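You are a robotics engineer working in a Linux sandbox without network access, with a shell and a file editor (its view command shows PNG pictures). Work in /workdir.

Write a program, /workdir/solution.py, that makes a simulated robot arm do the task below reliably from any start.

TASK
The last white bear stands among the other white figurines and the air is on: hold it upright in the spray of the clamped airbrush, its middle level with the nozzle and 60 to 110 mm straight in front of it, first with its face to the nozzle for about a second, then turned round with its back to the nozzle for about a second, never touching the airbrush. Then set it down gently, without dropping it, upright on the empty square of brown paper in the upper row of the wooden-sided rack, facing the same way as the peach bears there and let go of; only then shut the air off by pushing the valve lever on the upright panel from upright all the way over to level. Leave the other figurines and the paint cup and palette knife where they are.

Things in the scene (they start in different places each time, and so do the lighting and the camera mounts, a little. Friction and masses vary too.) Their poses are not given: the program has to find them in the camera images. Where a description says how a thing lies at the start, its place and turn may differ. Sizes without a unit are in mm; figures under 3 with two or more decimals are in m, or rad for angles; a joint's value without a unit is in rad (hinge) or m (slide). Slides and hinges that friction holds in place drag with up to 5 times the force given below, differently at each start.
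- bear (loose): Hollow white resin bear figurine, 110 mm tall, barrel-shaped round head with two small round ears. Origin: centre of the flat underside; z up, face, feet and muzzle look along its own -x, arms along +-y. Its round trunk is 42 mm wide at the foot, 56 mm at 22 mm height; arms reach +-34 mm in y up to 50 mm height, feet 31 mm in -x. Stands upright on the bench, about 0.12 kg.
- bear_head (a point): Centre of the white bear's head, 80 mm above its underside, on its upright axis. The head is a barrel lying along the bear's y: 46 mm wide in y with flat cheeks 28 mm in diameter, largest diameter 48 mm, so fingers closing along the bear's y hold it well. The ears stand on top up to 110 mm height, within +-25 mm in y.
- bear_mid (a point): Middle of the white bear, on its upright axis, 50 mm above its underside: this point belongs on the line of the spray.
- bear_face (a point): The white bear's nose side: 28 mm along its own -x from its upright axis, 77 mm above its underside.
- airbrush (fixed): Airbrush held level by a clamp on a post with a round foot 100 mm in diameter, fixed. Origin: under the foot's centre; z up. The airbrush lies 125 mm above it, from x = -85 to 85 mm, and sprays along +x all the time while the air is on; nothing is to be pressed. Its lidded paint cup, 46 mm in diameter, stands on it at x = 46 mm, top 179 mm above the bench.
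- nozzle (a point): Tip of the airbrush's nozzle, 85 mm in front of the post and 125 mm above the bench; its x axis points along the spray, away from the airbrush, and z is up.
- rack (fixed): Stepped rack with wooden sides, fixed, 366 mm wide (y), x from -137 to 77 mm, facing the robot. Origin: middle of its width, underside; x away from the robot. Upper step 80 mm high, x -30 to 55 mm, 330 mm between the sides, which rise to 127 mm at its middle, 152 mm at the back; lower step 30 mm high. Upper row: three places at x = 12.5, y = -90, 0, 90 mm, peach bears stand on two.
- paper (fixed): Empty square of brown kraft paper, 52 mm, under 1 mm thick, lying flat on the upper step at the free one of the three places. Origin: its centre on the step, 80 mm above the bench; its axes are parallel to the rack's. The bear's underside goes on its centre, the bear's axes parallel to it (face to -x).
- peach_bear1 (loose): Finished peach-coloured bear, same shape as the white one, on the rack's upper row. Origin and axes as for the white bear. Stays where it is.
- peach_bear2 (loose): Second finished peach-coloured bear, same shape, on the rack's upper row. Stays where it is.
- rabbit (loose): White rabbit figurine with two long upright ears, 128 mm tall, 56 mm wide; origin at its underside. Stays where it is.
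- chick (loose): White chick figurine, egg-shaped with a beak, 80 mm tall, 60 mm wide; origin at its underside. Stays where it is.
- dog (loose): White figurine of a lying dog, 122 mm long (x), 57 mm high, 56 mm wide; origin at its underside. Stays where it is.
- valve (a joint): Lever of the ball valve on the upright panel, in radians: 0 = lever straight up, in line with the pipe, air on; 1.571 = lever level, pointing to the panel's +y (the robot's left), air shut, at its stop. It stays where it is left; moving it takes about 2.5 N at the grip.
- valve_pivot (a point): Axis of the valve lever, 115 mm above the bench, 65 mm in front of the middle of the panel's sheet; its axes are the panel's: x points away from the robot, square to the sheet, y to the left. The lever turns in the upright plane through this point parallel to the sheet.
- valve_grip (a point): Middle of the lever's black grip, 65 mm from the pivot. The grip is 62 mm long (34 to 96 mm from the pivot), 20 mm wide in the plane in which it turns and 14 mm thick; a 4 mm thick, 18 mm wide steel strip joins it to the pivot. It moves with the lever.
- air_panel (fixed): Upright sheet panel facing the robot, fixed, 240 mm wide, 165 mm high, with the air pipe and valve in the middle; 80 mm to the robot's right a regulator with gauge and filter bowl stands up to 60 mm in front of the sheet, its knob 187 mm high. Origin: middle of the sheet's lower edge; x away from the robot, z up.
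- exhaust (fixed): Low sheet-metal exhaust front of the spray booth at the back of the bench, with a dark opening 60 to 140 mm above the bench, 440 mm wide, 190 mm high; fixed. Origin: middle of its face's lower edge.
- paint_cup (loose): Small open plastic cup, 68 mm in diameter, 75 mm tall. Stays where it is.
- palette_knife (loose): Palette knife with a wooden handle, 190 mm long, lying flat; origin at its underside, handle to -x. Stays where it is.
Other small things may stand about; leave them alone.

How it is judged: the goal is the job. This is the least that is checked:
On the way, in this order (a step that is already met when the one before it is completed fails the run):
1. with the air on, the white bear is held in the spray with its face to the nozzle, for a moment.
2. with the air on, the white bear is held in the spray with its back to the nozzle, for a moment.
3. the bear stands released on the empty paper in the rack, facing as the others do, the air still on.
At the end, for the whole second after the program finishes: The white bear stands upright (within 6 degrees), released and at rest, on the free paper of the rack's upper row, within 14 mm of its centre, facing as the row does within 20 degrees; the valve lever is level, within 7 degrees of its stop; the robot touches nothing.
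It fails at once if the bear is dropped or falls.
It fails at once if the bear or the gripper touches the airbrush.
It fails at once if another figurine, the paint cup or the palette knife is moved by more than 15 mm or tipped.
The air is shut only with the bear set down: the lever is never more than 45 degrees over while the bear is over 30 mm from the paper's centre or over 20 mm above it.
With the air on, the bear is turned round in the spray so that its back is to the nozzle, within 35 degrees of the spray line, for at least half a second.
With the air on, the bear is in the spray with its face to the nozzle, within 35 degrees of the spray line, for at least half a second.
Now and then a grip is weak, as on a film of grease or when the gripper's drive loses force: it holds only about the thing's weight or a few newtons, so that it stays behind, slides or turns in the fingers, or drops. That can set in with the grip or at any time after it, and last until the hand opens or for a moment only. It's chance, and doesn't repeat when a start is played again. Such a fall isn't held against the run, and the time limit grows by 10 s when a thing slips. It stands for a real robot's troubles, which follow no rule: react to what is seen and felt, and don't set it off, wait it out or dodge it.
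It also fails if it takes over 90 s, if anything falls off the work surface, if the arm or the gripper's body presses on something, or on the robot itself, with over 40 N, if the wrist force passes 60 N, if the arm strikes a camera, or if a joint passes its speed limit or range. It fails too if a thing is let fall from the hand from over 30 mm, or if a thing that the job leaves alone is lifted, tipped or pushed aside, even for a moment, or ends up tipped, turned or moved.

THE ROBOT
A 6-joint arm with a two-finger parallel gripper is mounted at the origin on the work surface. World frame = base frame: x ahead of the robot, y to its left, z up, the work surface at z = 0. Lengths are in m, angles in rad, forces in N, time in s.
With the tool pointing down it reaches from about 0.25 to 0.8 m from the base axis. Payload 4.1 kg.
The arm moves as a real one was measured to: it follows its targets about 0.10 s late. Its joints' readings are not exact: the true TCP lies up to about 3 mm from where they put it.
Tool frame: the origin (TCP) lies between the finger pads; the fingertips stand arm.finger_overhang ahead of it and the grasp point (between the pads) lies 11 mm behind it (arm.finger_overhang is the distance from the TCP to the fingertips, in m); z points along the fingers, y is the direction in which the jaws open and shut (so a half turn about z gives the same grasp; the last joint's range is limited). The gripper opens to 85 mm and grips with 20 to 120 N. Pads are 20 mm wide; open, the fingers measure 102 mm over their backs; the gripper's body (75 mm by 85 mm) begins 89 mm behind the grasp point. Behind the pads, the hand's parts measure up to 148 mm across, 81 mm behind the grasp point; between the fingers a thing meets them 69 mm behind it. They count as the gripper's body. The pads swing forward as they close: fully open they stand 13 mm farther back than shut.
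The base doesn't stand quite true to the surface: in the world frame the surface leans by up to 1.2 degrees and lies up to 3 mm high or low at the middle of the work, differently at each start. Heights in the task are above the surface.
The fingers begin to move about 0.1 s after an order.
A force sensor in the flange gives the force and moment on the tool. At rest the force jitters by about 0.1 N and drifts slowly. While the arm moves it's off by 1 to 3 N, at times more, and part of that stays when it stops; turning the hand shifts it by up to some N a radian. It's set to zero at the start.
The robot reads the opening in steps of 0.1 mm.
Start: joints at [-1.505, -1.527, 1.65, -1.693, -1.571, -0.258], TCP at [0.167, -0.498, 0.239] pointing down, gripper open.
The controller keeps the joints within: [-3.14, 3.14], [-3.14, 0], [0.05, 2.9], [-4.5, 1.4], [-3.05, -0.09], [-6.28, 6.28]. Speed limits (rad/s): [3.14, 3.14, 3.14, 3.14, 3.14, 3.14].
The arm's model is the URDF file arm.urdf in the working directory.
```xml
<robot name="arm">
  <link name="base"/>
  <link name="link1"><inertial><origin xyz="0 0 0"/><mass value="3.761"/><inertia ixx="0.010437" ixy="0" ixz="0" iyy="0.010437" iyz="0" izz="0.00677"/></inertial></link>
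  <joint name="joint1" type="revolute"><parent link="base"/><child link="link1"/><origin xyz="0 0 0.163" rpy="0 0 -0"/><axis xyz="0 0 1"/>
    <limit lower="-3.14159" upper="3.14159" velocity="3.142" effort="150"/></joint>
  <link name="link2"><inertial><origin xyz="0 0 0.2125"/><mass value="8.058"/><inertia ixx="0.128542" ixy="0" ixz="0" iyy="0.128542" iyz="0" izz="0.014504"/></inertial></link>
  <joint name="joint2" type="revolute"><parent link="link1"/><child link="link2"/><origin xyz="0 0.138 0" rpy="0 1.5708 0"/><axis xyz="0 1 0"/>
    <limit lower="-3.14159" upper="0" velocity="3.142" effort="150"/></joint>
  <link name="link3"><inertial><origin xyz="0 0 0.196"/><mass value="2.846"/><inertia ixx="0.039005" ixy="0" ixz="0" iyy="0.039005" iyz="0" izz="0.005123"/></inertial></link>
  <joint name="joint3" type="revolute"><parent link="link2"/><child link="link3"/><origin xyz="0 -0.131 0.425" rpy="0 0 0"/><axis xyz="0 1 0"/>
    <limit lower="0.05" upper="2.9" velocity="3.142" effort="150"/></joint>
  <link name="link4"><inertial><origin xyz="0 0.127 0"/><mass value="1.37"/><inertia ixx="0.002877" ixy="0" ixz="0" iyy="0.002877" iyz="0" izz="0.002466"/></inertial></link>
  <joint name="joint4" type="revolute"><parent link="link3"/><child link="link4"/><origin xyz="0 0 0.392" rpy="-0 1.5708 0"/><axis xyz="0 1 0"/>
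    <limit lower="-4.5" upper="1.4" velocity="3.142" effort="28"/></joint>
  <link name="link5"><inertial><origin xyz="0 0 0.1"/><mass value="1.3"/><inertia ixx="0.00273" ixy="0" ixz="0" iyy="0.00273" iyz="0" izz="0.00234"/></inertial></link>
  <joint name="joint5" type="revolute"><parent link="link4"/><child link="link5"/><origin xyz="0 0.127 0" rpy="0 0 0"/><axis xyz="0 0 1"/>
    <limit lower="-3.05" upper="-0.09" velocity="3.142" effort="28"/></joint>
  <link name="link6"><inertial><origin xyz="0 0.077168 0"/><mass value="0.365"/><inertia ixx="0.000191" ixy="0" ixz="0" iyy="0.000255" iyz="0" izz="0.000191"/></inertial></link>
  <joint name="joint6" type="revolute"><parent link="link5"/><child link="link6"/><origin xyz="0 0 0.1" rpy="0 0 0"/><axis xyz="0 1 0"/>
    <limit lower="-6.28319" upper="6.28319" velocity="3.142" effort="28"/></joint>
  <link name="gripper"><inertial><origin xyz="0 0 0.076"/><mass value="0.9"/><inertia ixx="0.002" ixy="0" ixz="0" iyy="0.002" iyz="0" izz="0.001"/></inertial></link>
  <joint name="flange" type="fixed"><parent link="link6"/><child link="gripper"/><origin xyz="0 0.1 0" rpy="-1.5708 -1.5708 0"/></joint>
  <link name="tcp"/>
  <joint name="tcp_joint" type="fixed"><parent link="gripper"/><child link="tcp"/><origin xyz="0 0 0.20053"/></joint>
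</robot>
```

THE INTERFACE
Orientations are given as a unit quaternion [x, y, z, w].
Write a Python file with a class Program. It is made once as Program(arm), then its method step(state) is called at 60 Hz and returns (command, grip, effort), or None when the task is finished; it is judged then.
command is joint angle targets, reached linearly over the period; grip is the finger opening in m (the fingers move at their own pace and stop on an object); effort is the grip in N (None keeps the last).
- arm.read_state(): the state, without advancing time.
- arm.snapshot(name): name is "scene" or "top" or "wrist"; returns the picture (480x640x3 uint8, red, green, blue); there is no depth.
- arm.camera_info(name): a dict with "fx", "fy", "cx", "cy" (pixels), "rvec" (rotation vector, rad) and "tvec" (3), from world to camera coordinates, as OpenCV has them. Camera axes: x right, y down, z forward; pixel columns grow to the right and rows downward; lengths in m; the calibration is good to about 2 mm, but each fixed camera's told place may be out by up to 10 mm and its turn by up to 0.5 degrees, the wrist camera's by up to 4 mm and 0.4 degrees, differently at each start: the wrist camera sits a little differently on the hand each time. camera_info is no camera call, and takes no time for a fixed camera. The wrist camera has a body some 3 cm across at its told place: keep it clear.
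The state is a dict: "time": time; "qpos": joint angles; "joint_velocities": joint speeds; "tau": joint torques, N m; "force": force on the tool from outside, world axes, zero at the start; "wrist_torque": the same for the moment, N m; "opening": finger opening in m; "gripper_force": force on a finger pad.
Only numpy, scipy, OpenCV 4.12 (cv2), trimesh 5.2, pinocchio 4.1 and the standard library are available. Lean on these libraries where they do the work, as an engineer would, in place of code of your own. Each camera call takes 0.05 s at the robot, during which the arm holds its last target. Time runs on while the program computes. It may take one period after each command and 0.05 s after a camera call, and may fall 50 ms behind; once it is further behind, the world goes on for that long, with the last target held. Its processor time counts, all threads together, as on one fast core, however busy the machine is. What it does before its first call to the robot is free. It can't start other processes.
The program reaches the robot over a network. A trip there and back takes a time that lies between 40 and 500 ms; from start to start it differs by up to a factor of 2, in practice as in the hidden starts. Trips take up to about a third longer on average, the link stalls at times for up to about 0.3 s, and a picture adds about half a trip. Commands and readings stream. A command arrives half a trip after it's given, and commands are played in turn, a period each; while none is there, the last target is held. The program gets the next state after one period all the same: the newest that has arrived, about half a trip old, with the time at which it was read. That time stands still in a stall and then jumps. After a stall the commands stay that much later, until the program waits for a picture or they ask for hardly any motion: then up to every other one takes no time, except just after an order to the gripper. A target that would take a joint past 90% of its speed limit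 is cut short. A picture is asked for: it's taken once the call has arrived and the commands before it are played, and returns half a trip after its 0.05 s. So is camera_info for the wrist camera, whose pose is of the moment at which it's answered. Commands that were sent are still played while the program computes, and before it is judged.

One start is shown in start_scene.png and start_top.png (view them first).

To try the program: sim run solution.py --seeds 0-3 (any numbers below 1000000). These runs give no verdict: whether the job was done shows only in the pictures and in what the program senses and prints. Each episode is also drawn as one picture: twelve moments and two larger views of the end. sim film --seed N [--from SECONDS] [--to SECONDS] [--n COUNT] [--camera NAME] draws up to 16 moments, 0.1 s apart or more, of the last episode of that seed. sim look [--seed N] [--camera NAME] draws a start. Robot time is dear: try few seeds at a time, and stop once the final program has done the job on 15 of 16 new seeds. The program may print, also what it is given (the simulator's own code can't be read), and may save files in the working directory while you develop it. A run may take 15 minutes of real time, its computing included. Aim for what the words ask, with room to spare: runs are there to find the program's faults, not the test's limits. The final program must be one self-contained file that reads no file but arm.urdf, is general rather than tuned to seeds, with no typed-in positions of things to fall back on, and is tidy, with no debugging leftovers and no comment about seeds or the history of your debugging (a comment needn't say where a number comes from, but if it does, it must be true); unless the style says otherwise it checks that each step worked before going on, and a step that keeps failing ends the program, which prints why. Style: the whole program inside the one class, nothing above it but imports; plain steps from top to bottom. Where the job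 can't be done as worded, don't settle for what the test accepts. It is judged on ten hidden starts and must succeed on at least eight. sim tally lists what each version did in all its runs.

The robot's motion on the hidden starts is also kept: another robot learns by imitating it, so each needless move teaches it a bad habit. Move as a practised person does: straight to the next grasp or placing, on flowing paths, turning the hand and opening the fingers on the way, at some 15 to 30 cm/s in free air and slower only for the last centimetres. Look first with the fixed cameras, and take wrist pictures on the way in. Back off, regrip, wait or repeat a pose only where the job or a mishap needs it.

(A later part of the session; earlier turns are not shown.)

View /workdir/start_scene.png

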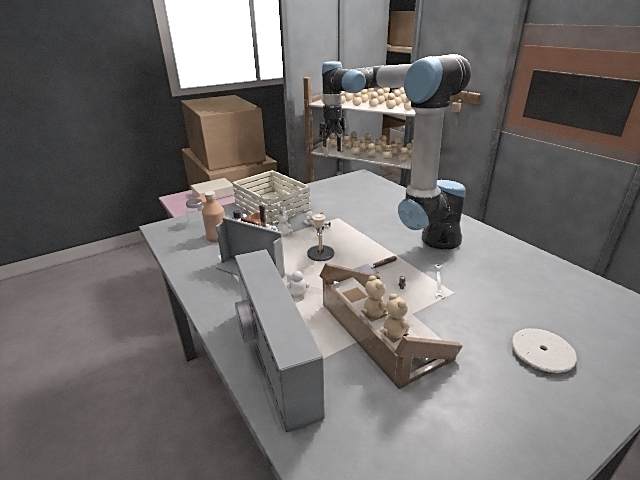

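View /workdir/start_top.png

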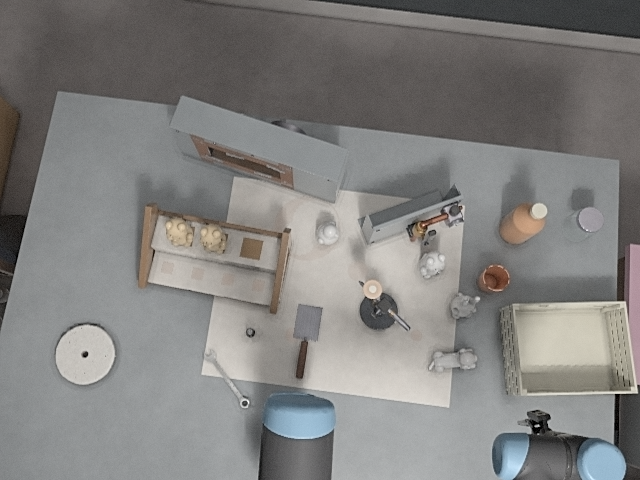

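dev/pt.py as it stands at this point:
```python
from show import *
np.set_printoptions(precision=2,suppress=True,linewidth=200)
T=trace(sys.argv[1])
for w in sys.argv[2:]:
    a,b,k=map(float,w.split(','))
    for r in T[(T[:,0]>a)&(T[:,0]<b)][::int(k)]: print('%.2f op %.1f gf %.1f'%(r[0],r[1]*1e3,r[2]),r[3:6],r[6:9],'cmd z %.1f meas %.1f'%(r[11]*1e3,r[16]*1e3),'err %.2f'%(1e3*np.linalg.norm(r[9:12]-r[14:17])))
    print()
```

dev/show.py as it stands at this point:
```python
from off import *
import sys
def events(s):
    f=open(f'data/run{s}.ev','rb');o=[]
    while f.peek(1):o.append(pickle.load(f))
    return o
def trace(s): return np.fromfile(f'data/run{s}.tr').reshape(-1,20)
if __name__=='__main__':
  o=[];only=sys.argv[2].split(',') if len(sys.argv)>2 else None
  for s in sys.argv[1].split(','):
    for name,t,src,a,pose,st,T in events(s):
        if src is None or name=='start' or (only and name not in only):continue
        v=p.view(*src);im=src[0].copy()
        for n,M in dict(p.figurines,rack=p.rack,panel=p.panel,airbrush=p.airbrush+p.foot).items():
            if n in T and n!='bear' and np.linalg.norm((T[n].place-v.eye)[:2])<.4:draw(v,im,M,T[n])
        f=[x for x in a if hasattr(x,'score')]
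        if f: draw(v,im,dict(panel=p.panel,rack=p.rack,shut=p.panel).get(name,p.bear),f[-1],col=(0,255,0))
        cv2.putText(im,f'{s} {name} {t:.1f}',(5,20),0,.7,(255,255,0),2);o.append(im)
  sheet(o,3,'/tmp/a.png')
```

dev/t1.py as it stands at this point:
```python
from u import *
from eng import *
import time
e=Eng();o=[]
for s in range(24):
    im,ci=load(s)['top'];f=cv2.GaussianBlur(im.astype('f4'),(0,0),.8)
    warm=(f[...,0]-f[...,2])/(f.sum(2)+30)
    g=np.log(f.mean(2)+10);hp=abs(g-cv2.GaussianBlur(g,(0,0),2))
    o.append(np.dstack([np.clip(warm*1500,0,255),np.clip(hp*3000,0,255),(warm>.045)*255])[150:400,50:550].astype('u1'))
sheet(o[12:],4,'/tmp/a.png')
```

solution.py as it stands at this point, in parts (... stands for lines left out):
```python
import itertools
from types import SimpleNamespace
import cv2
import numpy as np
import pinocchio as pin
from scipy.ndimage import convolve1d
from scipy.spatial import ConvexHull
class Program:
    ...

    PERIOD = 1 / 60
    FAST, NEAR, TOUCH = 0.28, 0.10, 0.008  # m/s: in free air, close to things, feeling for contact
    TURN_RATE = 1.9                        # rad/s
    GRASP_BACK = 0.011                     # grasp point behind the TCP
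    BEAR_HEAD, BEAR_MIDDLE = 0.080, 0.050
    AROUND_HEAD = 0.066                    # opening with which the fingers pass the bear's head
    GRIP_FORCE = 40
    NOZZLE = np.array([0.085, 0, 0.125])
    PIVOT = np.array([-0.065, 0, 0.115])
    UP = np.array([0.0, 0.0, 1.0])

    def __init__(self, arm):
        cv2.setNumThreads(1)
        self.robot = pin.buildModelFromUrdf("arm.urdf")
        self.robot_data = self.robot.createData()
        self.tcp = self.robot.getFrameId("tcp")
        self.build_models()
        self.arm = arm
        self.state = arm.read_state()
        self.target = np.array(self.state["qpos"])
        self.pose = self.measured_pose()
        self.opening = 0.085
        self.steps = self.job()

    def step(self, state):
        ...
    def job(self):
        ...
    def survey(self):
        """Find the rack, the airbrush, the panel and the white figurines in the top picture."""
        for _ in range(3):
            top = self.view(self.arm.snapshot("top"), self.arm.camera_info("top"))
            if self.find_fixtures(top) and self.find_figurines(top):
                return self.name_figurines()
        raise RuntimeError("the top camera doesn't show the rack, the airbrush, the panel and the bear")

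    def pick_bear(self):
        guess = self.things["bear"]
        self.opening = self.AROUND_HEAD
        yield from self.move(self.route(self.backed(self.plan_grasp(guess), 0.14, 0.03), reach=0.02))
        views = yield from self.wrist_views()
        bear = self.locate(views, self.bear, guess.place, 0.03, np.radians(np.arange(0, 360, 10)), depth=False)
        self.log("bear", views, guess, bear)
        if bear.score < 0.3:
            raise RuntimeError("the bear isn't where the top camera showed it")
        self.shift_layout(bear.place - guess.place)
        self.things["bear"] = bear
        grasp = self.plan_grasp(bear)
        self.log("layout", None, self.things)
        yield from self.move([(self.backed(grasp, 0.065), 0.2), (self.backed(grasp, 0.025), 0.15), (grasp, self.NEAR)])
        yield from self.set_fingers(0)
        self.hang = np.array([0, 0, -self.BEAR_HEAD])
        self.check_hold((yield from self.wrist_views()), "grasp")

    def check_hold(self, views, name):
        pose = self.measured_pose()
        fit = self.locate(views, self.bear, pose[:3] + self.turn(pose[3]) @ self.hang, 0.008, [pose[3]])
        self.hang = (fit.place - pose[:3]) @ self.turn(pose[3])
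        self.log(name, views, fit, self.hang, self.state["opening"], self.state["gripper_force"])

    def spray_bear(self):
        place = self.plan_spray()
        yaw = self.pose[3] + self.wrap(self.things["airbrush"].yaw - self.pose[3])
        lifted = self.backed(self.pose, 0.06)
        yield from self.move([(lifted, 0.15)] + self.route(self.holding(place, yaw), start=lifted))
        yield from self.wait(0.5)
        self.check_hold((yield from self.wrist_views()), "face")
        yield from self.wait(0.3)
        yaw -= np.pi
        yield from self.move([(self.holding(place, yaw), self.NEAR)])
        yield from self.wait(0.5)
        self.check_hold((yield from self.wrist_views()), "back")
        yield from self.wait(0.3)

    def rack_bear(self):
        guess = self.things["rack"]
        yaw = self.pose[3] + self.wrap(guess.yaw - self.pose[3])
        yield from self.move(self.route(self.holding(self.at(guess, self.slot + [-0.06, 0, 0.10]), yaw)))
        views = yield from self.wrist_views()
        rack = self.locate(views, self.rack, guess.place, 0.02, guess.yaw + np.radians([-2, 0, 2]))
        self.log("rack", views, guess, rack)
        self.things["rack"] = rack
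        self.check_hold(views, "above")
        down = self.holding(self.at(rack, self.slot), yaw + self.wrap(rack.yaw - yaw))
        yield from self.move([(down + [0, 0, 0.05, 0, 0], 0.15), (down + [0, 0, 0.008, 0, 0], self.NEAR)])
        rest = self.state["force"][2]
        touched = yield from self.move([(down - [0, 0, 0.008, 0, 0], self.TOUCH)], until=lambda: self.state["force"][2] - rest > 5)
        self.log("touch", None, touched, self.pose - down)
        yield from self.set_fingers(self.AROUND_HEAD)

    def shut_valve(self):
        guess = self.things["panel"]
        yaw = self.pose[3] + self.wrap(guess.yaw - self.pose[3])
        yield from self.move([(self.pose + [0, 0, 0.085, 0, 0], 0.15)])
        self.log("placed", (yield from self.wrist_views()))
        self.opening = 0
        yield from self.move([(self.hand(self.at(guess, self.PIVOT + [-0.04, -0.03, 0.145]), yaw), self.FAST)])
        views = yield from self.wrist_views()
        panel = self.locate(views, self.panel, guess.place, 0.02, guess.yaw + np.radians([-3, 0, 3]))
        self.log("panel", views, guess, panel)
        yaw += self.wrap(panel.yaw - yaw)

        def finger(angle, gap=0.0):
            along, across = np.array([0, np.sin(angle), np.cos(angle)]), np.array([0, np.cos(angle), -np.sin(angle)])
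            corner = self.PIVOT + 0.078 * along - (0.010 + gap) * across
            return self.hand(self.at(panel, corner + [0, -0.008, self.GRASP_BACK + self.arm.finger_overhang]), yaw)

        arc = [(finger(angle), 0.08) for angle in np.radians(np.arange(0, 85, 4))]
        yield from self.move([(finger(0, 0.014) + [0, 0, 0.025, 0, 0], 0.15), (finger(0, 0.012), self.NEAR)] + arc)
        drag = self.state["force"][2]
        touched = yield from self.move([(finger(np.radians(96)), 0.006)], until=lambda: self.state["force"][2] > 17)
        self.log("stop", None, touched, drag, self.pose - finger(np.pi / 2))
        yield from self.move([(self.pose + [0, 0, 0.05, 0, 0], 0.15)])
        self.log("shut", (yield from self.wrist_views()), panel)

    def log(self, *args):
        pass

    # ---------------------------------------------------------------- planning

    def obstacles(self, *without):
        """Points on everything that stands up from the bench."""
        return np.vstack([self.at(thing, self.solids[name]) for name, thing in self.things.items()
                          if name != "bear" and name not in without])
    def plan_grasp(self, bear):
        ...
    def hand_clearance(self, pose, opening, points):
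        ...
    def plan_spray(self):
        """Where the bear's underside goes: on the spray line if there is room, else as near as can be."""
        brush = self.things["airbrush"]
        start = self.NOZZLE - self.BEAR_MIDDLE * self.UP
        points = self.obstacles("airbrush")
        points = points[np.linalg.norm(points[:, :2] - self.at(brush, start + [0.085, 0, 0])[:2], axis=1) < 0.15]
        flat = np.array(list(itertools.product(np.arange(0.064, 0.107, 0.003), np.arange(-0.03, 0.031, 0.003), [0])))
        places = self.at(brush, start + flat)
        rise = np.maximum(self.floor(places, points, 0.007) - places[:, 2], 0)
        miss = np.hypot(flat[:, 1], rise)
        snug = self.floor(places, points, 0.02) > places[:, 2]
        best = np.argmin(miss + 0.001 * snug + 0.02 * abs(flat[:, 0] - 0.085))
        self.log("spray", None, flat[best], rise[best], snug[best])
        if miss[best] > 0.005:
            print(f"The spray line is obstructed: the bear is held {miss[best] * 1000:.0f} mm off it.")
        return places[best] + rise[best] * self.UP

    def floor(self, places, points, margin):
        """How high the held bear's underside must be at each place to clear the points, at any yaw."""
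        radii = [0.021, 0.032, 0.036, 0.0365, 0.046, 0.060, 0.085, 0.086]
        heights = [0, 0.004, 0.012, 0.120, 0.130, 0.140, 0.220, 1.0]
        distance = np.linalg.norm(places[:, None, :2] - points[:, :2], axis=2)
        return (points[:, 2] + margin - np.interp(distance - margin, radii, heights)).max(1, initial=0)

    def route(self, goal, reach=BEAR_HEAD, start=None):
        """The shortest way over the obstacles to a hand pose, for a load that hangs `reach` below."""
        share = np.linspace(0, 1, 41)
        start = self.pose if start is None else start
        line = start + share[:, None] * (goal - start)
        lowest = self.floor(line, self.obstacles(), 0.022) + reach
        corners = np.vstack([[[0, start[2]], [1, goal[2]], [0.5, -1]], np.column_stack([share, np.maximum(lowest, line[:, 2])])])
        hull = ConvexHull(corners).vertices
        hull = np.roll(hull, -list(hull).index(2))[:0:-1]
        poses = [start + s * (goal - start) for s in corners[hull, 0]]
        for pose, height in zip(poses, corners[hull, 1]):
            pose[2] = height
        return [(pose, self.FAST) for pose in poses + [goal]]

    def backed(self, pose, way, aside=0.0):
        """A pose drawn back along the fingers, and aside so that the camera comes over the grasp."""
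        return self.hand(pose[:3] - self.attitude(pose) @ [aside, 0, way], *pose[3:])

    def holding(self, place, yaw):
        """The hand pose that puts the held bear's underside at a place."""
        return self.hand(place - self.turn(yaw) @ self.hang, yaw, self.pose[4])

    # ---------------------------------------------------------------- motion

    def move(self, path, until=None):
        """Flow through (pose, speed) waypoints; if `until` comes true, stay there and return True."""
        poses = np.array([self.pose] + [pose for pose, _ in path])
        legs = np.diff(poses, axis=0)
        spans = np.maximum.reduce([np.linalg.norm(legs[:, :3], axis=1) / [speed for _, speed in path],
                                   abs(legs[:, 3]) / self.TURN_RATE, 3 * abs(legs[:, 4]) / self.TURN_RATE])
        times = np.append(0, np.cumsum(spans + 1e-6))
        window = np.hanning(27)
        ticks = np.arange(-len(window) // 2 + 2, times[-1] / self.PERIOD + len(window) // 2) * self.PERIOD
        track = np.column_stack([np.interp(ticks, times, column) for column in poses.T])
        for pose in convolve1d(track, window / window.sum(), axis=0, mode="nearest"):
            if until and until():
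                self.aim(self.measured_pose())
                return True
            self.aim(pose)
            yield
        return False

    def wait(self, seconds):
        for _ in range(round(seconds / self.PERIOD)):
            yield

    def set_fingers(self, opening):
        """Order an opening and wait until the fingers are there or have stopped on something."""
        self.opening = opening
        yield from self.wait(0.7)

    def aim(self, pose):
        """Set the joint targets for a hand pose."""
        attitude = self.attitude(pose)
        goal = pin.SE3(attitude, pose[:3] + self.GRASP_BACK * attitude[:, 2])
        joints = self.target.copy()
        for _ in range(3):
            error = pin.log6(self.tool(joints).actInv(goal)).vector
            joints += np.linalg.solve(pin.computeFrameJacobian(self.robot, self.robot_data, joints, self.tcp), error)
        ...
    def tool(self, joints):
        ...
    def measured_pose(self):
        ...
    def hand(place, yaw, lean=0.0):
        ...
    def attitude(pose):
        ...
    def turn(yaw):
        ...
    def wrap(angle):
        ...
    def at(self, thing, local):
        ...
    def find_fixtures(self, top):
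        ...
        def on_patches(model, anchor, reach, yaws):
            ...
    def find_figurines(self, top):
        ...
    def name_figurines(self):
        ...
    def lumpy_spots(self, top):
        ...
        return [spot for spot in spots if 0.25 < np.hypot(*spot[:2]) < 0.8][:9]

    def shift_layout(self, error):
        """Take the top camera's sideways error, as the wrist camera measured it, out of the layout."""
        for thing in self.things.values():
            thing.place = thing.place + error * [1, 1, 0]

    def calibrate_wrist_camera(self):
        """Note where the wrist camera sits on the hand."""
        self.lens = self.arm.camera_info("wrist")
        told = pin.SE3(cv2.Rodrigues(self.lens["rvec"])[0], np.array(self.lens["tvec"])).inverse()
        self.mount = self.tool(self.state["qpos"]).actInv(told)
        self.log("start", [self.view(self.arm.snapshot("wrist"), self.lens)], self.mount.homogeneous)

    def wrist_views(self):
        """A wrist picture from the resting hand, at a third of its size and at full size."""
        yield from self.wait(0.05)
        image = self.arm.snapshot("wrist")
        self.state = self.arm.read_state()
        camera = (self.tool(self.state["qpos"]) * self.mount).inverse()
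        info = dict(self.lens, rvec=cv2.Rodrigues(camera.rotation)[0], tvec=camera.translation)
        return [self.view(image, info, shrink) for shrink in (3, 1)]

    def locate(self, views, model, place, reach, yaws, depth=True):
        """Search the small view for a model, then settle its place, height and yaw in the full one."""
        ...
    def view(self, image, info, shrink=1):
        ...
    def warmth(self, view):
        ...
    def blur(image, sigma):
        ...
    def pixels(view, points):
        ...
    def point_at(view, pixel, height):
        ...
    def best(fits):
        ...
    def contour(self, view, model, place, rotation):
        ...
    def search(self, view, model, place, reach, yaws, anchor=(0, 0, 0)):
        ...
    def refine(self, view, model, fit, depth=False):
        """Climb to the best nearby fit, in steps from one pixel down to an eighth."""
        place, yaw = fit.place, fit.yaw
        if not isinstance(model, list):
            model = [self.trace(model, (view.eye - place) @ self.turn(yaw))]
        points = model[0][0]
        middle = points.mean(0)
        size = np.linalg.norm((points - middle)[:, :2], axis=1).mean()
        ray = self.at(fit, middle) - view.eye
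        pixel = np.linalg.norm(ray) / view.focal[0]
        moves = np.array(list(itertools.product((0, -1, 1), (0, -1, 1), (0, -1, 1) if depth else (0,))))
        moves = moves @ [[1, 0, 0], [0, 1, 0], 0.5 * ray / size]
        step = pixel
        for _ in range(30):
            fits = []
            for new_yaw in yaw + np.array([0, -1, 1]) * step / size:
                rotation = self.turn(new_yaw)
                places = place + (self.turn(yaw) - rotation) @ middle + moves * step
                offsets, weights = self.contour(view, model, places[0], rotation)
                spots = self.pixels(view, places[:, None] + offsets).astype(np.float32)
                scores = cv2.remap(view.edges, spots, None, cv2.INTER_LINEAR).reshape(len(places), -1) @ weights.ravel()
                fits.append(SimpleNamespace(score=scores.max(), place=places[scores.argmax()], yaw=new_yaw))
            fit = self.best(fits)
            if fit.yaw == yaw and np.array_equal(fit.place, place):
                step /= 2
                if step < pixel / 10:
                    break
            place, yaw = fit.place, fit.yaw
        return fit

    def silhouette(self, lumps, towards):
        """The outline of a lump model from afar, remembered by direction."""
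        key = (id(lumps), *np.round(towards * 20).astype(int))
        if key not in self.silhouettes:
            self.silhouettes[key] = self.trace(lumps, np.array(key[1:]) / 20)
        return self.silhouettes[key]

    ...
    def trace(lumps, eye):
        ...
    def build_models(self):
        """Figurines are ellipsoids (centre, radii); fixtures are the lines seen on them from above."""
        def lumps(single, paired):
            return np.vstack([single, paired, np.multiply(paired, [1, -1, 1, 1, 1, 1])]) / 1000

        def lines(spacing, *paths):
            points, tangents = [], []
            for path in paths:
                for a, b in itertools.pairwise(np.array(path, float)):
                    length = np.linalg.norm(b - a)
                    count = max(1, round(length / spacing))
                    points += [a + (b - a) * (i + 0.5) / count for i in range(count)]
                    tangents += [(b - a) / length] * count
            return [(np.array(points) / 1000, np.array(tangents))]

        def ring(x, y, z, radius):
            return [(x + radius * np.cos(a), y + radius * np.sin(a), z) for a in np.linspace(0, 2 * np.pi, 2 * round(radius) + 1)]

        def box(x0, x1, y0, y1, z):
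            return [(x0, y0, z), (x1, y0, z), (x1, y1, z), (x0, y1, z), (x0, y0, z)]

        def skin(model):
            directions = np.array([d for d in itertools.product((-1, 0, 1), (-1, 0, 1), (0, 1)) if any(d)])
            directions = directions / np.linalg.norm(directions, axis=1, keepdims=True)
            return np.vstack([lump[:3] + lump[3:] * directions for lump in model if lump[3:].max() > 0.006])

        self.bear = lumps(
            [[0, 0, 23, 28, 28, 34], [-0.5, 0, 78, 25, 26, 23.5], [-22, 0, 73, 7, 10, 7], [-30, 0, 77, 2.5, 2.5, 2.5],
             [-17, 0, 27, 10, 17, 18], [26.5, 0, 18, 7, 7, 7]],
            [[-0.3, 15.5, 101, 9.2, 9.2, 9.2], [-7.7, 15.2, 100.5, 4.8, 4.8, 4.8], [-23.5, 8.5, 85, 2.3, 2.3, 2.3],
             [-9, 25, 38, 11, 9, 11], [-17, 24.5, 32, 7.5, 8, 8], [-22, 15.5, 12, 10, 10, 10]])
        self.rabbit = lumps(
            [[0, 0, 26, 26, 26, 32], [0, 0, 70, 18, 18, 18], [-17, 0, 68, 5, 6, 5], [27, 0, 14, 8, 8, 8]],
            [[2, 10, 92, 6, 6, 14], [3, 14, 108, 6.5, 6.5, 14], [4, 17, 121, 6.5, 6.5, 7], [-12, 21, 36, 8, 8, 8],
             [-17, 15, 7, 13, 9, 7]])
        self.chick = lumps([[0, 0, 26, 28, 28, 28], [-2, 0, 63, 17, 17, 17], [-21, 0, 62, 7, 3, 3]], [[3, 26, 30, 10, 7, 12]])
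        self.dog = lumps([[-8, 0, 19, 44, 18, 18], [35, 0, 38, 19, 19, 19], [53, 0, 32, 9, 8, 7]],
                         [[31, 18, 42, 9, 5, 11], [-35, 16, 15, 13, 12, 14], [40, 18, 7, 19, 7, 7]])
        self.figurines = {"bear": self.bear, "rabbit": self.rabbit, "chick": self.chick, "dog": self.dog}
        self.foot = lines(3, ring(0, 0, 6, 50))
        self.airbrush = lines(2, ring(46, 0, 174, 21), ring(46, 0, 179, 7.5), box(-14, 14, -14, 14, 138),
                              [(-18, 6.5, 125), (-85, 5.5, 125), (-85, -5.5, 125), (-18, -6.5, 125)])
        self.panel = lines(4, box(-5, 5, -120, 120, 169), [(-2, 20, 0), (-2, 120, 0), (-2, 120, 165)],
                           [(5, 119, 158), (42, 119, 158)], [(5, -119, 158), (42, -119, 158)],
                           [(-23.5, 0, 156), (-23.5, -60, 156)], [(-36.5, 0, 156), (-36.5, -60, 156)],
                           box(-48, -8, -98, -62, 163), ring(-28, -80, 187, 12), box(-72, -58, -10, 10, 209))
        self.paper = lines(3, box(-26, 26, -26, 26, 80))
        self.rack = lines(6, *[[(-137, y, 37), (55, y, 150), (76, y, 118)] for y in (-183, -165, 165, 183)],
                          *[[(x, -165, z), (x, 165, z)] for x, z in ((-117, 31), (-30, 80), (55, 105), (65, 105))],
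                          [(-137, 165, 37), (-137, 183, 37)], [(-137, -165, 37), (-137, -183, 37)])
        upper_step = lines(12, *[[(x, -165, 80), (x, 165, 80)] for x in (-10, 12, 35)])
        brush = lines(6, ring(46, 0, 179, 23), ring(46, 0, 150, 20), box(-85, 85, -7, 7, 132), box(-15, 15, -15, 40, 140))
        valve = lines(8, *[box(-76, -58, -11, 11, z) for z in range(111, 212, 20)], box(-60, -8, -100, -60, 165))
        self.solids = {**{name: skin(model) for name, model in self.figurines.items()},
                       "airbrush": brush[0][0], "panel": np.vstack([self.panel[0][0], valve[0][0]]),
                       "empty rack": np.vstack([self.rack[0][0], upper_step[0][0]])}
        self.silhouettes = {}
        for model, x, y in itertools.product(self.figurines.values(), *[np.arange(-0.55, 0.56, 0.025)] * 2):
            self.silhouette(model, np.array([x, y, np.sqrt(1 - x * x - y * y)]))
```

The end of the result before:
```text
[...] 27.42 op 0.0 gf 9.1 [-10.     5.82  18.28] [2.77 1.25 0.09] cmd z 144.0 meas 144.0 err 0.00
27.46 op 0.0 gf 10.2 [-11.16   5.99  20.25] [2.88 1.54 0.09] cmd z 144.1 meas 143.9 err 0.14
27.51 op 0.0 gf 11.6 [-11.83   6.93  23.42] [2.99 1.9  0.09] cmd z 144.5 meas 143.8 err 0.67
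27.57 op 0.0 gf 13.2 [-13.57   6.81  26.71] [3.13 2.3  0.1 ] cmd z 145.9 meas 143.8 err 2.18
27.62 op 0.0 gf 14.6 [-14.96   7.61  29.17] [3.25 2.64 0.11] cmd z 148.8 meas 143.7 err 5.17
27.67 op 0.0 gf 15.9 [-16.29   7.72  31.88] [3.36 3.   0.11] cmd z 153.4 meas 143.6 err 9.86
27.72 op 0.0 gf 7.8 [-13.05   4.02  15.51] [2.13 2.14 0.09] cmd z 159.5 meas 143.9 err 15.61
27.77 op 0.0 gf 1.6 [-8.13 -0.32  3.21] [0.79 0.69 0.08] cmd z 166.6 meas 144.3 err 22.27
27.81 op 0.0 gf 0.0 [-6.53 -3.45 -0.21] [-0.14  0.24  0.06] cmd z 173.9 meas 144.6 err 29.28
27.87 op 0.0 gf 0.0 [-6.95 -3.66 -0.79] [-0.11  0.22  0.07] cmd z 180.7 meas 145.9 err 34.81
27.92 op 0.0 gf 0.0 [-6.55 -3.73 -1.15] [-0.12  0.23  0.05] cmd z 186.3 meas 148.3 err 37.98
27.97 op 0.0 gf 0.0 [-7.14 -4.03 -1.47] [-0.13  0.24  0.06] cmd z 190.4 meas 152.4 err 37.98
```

```bash
cd /workdir/dev; python3 pt.py 0 6.9,9.2,3 | cut -c1-50
```

```text
6.92 op 45.2 gf 40.3 [-7.56 -3.17 -0.67] [-0.14  0
6.96 op 45.2 gf 40.3 [-7.08 -3.63 -1.05] [-0.13  0
7.02 op 45.2 gf 40.3 [-6.78 -3.58 -0.9 ] [-0.12  0
7.07 op 45.2 gf 40.3 [-7.11 -3.69 -0.82] [-0.11  0
7.11 op 43.8 gf 38.3 [-8.8  -6.15 -1.39] [-0.67  0
7.15 op 43.7 gf 52.2 [-6.61 -3.77 -0.09] [-0.16  0
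7.21 op 43.7 gf 52.2 [-7.4  -4.16 -1.08] [-0.16  0
7.27 op 43.7 gf 52.2 [-7.75 -3.64 -1.16] [-0.14  0
7.32 op 43.7 gf 52.1 [-6.71 -4.4  -1.04] [-0.16  0
7.36 op 43.7 gf 52.1 [-6.8  -4.89 -0.72] [-0.15  0
7.42 op 43.7 gf 52.1 [-8.3  -5.17 -0.82] [-0.2   0
7.46 op 43.7 gf 52.1 [-7.5  -4.44 -0.45] [-0.21  0
7.52 op 43.7 gf 52.1 [-6.95 -6.05 -0.6 ] [-0.23  0
7.57 op 43.7 gf 52.1 [-6.89 -6.09 -0.92] [-0.25  0
7.61 op 43.7 gf 52.1 [-7.54 -6.44 -0.73] [-0.25  0
7.66 op 43.7 gf 52.1 [-7.63 -6.82 -0.22] [-0.24  0
7.72 op 43.7 gf 52.1 [-7.01 -6.15 -0.15] [-0.19  0
7.76 op 43.7 gf 52.1 [-7.41 -6.    0.93] [-0.16  0
7.81 op 43.7 gf 52.1 [-6.41 -6.32 -0.03] [-0.15  0
7.85 op 43.7 gf 52.1 [-6.35 -6.64  0.73] [-0.14  0
7.92 op 43.7 gf 52.1 [-7.27 -5.29  0.69] [-0.16  0
7.95 op 43.7 gf 52.1 [-7.48 -6.95  0.43] [-0.19  0
8.02 op 43.7 gf 52.1 [-7.04 -8.5  -0.71] [-0.24  0
8.07 op 43.7 gf 52.1 [-7.51 -7.32 -0.75] [-0.26  0
8.12 op 43.7 gf 52.1 [-7.34 -8.07 -0.44] [-0.28  0
8.17 op 43.7 gf 52.1 [-7.8  -8.33 -0.73] [-0.26  0
8.22 op 43.7 gf 52.1 [-7.36 -7.58 -1.19] [-0.23  0
8.26 op 43.7 gf 52.1 [-5.57 -8.24 -1.94] [-0.2   0
8.31 op 43.7 gf 52.1 [-6.94 -8.25 -2.  ] [-0.18  0
8.36 op 43.7 gf 52.1 [-6.66 -9.16 -2.23] [-0.19  0
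8.41 op 43.7 gf 52.1 [-6.85 -8.31 -1.67] [-0.21  0
8.47 op 43.7 gf 52.1 [-6.6  -8.62 -1.32] [-0.25  0
8.51 op 43.7 gf 52.1 [-6.17 -8.2  -1.28] [-0.27  0
8.56 op 43.7 gf 52.1 [-6.04 -8.5  -0.71] [-0.28  0
8.61 op 43.7 gf 52.1 [-6.34 -8.86 -0.84] [-0.3   0
8.66 op 43.7 gf 52.1 [-6.38 -8.8  -1.14] [-0.29  0
8.71 op 43.7 gf 52.1 [-6.16 -8.93 -0.89] [-0.29  0
8.77 op 43.7 gf 52.1 [-6.27 -8.75 -0.99] [-0.29  0
8.81 op 43.7 gf 52.1 [-6.28 -8.91 -0.73] [-0.29  0
8.86 op 43.7 gf 52.1 [-6.21 -8.86 -1.08] [-0.29  0
8.92 op 43.7 gf 52.1 [-6.4  -8.84 -0.93] [-0.3   0
9.17 op 43.7 gf 52.1 [-6.3  -8.78 -0.8 ] [-0.3   0
```

```bash
cd /workdir; python3 - <<'E'
s=open('solution.py').read()
def sub(a,b,new):
    global s
    i=s.index(a);j=s.index(b,i);s=s[:i]+new+s[j:]
sub('    def pick_bear','    def log(','''    def pick_bear(self):
        guess = self.things["bear"]
        self.opening = self.AROUND_HEAD
        yield from self.move(self.route(self.backed(self.plan_grasp(guess), 0.14, 0.03)))
        views = yield from self.wrist_views()
        bear = self.locate(views, self.bear, guess.place, 0.03, np.radians(np.arange(0, 360, 10)), rises=[0])
        self.log("bear", views, guess, bear)
        if bear.score < 0.3:
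            raise RuntimeError("the bear isn't where the top camera showed it")
        self.shift_layout(bear.place - guess.place)
        self.things["bear"] = bear
        grasp = self.plan_grasp(bear)
        yield from self.move([(self.backed(grasp, 0.07), 0.2), (self.backed(grasp, 0.025), 0.17), (grasp, self.NEAR)])
        yield from self.set_fingers(0)
        self.hang = np.array([0, 0, -self.BEAR_HEAD])
        self.check_hold((yield from self.wrist_views()), "grasp")

    def check_hold(self, views, name):
        pose = self.measured_pose()
        fit = self.locate(views, self.bear, pose[:3] + self.turn(pose[3]) @ self.hang, 0.008, [pose[3]])
        self.hang = (fit.place - pose[:3]) @ self.turn(pose[3])
        self.log(name, views, fit, self.hang, self.wrap(fit.yaw - pose[3]), self.state["opening"], self.state["gripper_force"])

    def spray_bear(self):
        place = self.plan_spray()
        yaw = self.pose[3] + self.wrap(self.things["airbrush"].yaw - self.pose[3])
        lifted = self.backed(self.pose, 0.06)
        yield from self.move([(lifted, 0.15)] + self.route(self.holding(place, yaw), start=lifted))
        yield from self.wait(0.4)
        self.check_hold((yield from self.wrist_views()), "face")
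        yield from self.wait(0.3)
        yaw -= np.pi
        yield from self.move([(self.holding(place, yaw), self.NEAR)])
        yield from self.wait(0.4)
        self.check_hold((yield from self.wrist_views()), "back")
        yield from self.wait(0.3)

    def rack_bear(self):
        guess = self.things["rack"]
        yaw = self.pose[3] + self.wrap(guess.yaw - self.pose[3])
        yield from self.move(self.route(self.holding(self.at(guess, self.slot + [-0.06, 0, 0.10]), yaw)))
        views = yield from self.wrist_views()
        rack = self.locate(views, self.rack, guess.place, 0.02, guess.yaw + np.radians([-2, 0, 2]))
        self.log("rack", views, guess, rack)
        self.things["rack"] = rack
        self.check_hold(views, "above")
        down = self.holding(self.at(rack, self.slot), yaw + self.wrap(rack.yaw - yaw))
        yield from self.move([(down + [0, 0, 0.055, 0, 0], 0.17), (down + [0, 0, 0.006, 0, 0], self.NEAR)])
        touched = yield from self.feel_down(0.02, 3)
        self.log("touch", None, touched, self.pose - down)
        yield from self.set_fingers(self.AROUND_HEAD)
        views = yield from self.wrist_views()
        bear = self.locate(views, self.bear, self.at(rack, self.slot), 0.015, [rack.yaw], rises=[0])
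        self.log("placed", views, bear, bear.place - self.at(rack, self.slot))
        self.hang = None

    def shut_valve(self):
        guess = self.things["panel"]
        yaw = self.pose[3] + self.wrap(guess.yaw - self.pose[3])
        clear = self.pose + [0, 0, 0.075, 0, 0]
        look = self.hand(self.at(guess, self.PIVOT + [-0.035, -0.03, 0.145]), yaw)
        for _ in self.move([(clear, 0.17)] + self.route(look, start=clear)):
            if np.linalg.norm(self.pose[:2] - clear[:2]) > 0.15:
                self.opening = 0
            yield
        views = yield from self.wrist_views()
        panel = self.locate(views, self.panel, guess.place, 0.02, guess.yaw + np.radians([-3, 0, 3]))
        self.log("panel", views, guess, panel)
        yaw += self.wrap(panel.yaw - yaw)

        def finger(angle, gap=0.0):
            along, across = np.array([0, np.sin(angle), np.cos(angle)]), np.array([0, np.cos(angle), -np.sin(angle)])
            corner = self.PIVOT + 0.078 * along - (0.010 + gap) * across
            return self.hand(self.at(panel, corner + [0, -0.008, self.GRASP_BACK + self.arm.finger_overhang]), yaw)

        arc = [(finger(angle), 0.08) for angle in np.radians(np.arange(0, 86, 5))]
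        yield from self.move([(finger(0, 0.014) + [0, 0, 0.025, 0, 0], 0.15), (finger(0, 0.012), self.NEAR)] + arc)
        touched = yield from self.feel_down(0.02, 6)
        self.log("stop", None, touched, self.pose - finger(np.pi / 2))
        yield from self.move([(self.pose + [0, 0, 0.05, 0, 0], 0.15)])
        self.log("shut", (yield from self.wrist_views()), panel)

''')
sub('    def floor(','    def backed(','''    def floor(self, places, points, margin):
        """How high the grasp point must be at each place for the hand and its load to clear the points, at any yaw."""
        if self.hang is None:
            radii, heights = np.array([[0.043, 0.045, 0.070, 0.087, 0.088], [-0.020, 0.040, 0.060, 0.140, 1.0]])
        else:
            radii, heights = np.array([[0.024, 0.034, 0.035, 0.036, 0.060, 0.087, 0.088],
                                       [self.hang[2], self.hang[2] + 0.005, self.hang[2] + 0.012, 0.040, 0.060, 0.140, 1.0]])
        radii += np.clip(heights, 0, 0.14) * abs(np.sin(self.pose[4]))
        distance = np.linalg.norm(places[:, None, :2] - points[:, :2], axis=2)
        return (points[:, 2] + margin - np.interp(distance - margin, radii, heights)).max(1, initial=0)

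    def route(self, goal, start=None):
        """The shortest way over the obstacles to a hand pose."""
        start = self.pose if start is None else start
        share = np.linspace(0, 1, 41)
        line = start + share[:, None] * (goal - start)
        lowest = np.maximum(self.floor(line, self.obstacles(), 0.025), line[:, 2])
        corners = np.vstack([[[0, start[2]], [1, goal[2]], [0.5, -1]], np.column_stack([share, lowest])])
        hull = ConvexHull(corners).vertices
        hull = np.roll(hull, -list(hull).index(2))[:0:-1]
        poses = [start + part * (goal - start) for part in corners[hull, 0]]
        for pose, height in zip(poses, corners[hull, 1]):
            pose[2] = height
        return [(pose, self.FAST) for pose in poses + [goal]]

''')
s=s.replace("np.maximum(self.floor(places, points, 0.007) - places[:, 2], 0)","np.maximum(self.floor(places, points, 0.007) + self.hang[2] - places[:, 2], 0)").replace("self.floor(places, points, 0.02) > places[:, 2]","self.floor(places, points, 0.02) + self.hang[2] > places[:, 2]")
s=s.replace("        self.opening = 0.085\n","        self.opening = 0.085\n        self.hang = None  # while the bear is held: its underside from the grasp point, in its own axes\n")
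s=s.replace("def move(self, path, until=None):","def move(self, path):").replace("Flow through (pose, speed) waypoints; if `until` comes true, stay there and return True.","Flow through (pose, speed) waypoints, rounding the corners and easing in and out.")
sub('            if until and until():','    def wait(','''            self.aim(pose)
            yield

    def feel_down(self, way, force):
        """Creep down until the push back has risen by a force; False if that doesn't happen within the way.

        The target stays close ahead of the measured pose, so that late readings can't build up force.
        """
        end = self.pose[2] - way
        lightest = self.state["force"][2]
        while self.state["force"][2] < lightest + force:
            if self.pose[2] < end:
                return False
            lightest = min(lightest + 0.01, self.state["force"][2])
            if self.measured_pose()[2] - self.pose[2] < (max(lightest, 0) + force) / self.STIFFNESS + 0.0012:
                self.aim(self.pose - [0, 0, self.TOUCH * self.PERIOD, 0, 0])
            yield
        self.aim(self.hand([*self.pose[:2], self.measured_pose()[2]], *self.pose[3:]))
        return True

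''')
s=s.replace("    GRIP_FORCE = 40\n","    GRIP_FORCE = 40\n    STIFFNESS = 11000                      # N/m with which the arm presses on something firm\n")
s=s.replace('''        self.opening = opening
        yield from self.wait(0.7)''','''        self.opening = opening
        for _ in range(round(2 / self.PERIOD)):
            yield
            if abs(self.state["opening"] - opening) < 0.002 or (opening == 0 and self.state["gripper_force"] > self.GRIP_FORCE / 2):
                return''')
sub('    def calibrate_wrist_camera','    def wrist_views','''    def calibrate_wrist_camera(self):
        """Take the wrist camera's told place on the hand and correct it by where it sees the open fingers."""
        self.lens = self.arm.camera_info("wrist")
        told = pin.SE3(cv2.Rodrigues(self.lens["rvec"])[0], np.array(self.lens["tvec"])).inverse()
        self.mount = self.tool(self.state["qpos"]).actInv(told)
        views = self.views_from(self.mount, self.arm.snapshot("wrist"))
        fingers = self.locate(views, self.fingers, np.zeros(3), 0.008, [0.0])
        self.log("start", views, self.mount.homogeneous)
        self.log("fingers", None, fingers)
        if fingers.score > 0.4:
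            self.mount.translation -= fingers.place

''')
sub('        camera = (self.tool(','    # ----','''        return self.views_from(self.tool(self.state["qpos"]) * self.mount, image)

    def views_from(self, camera, image):
        info = dict(self.lens, rvec=cv2.Rodrigues(camera.inverse().rotation)[0], tvec=camera.inverse().translation)
        return [self.view(image, info, shrink) for shrink in (3, 1)]

    def locate(self, views, model, place, reach, yaws, rises=(-0.008, -0.004, 0, 0.004, 0.008)):
        """Search the small view for a model, then the full one near that, at a few heights, and settle the fit."""
        small, full = views
        rough = self.refine(small, model, self.search(small, model, place, reach, yaws))
        middle, size = self.extent(full, model, rough)
        ray = self.at(rough, middle) - full.eye
        fit = self.best(self.search(full, model, self.at(rough, middle) + ray * rise / ray[2], 0.003,
                                    rough.yaw + np.arange(-3, 4) * 0.001 / size, middle) for rise in rises)
        return self.refine(full, model, fit, depth=len(rises) > 1)

''')
sub('        points = model[0][0]\n        middle','        ray = self.at(fit','        middle, size = self.extent(view, model, fit)\n')
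s=s.replace('''    def silhouette(self''','''    def extent(self, view, model, fit):
        """The middle of a model's outline in its own frame, and the outline's mean radius."""
        points = self.contour(view, model, fit.place, self.turn(fit.yaw))[0] @ self.turn(fit.yaw)
        middle = points.mean(0)
        return middle, np.linalg.norm((points - middle)[:, :2], axis=1).mean()

    def silhouette(self''')
s=s.replace('''        self.paper = lines(''','''        self.fingers = lines(1.5, *[[(9.5, y, -60), (9.5, y, -5), (-9.5, y, -5), (-9.5, y, -55)] for y in (-42.7, 42.7)],
                             *[[(9.5, 42.7 * side, -5), (9.5, 49 * side, -5), (9.5, 49 * side, -30)] for side in (-1, 1)])
        self.paper = lines(''')
open('solution.py','w').write(s)
E
cat > dev/t9.py <<'E'
from show import *
o=[]
for s in sys.argv[1].split(','):
  E=events(s)
  for name,t,src,a,pose,st,T in E:
    if name=='start':
        p.lens=src[1];V=p.views_from(pin.SE3(a[0]),src[0]);t0=time.process_time();f=p.locate(V,p.fingers,np.zeros(3),.008,[0.]);print(s,f,time.process_time()-t0)
        im=cv2.resize(src[0],None,fx=3,fy=3);im=(255*(im/255)**.6).astype('u1');draw(V[1],im,p.fingers,f,3);o.append(im[800:1300,300:1600])
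    if name in('bear','rack','panel'):
        V=[p.view(*src,k) for k in(3,1)];t0=time.process_time();g=a[0]
        f=p.locate(V,p.bear,g.place,.03,np.radians(np.arange(0,360,10)),[0]) if name=='bear' else p.locate(V,getattr(p,name),g.place,.02,g.yaw+np.radians([-2,0,2]))
        print(name,f,a[1],time.process_time()-t0)
sheet(o,1,'/tmp/a.png')
E
cd dev; OMP_NUM_THREADS=1 python3 t9.py 0
```

View /tmp/a.png

```text
0 namespace(score=np.float32(1.0995901), place=array([-0.0033,  0.001 , -0.0034]), yaw=np.float64(-0.013147518075484633)) 0.047813864000000095
bear namespace(score=np.float32(0.53196174), place=array([ 0.5275, -0.1536,  0.    ]), yaw=np.float64(6.049443312881607)) namespace(score=np.float32(0.5233475), place=array([ 0.5279, -0.1532,  0.    ]), yaw=np.float64(6.135208529247232)) 0.03693580899999915
rack namespace(score=np.float32(0.6773374), place=array([0.5173, 0.424 , 0.0003]), yaw=np.float64(0.003274885300304073)) namespace(score=np.float32(0.68131244), place=array([0.5173, 0.4234, 0.0011]), yaw=np.float64(0.0026680513605562327)) 0.04923261299999915
panel namespace(score=np.float32(0.89194393), place=array([ 0.6557, -0.2434,  0.0033]), yaw=np.float64(0.09787647664648212)) namespace(score=np.float32(0.89184713), place=array([ 0.6556, -0.2433,  0.0037]), yaw=np.float64(0.09788676867442521)) 0.04794525900000046
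```

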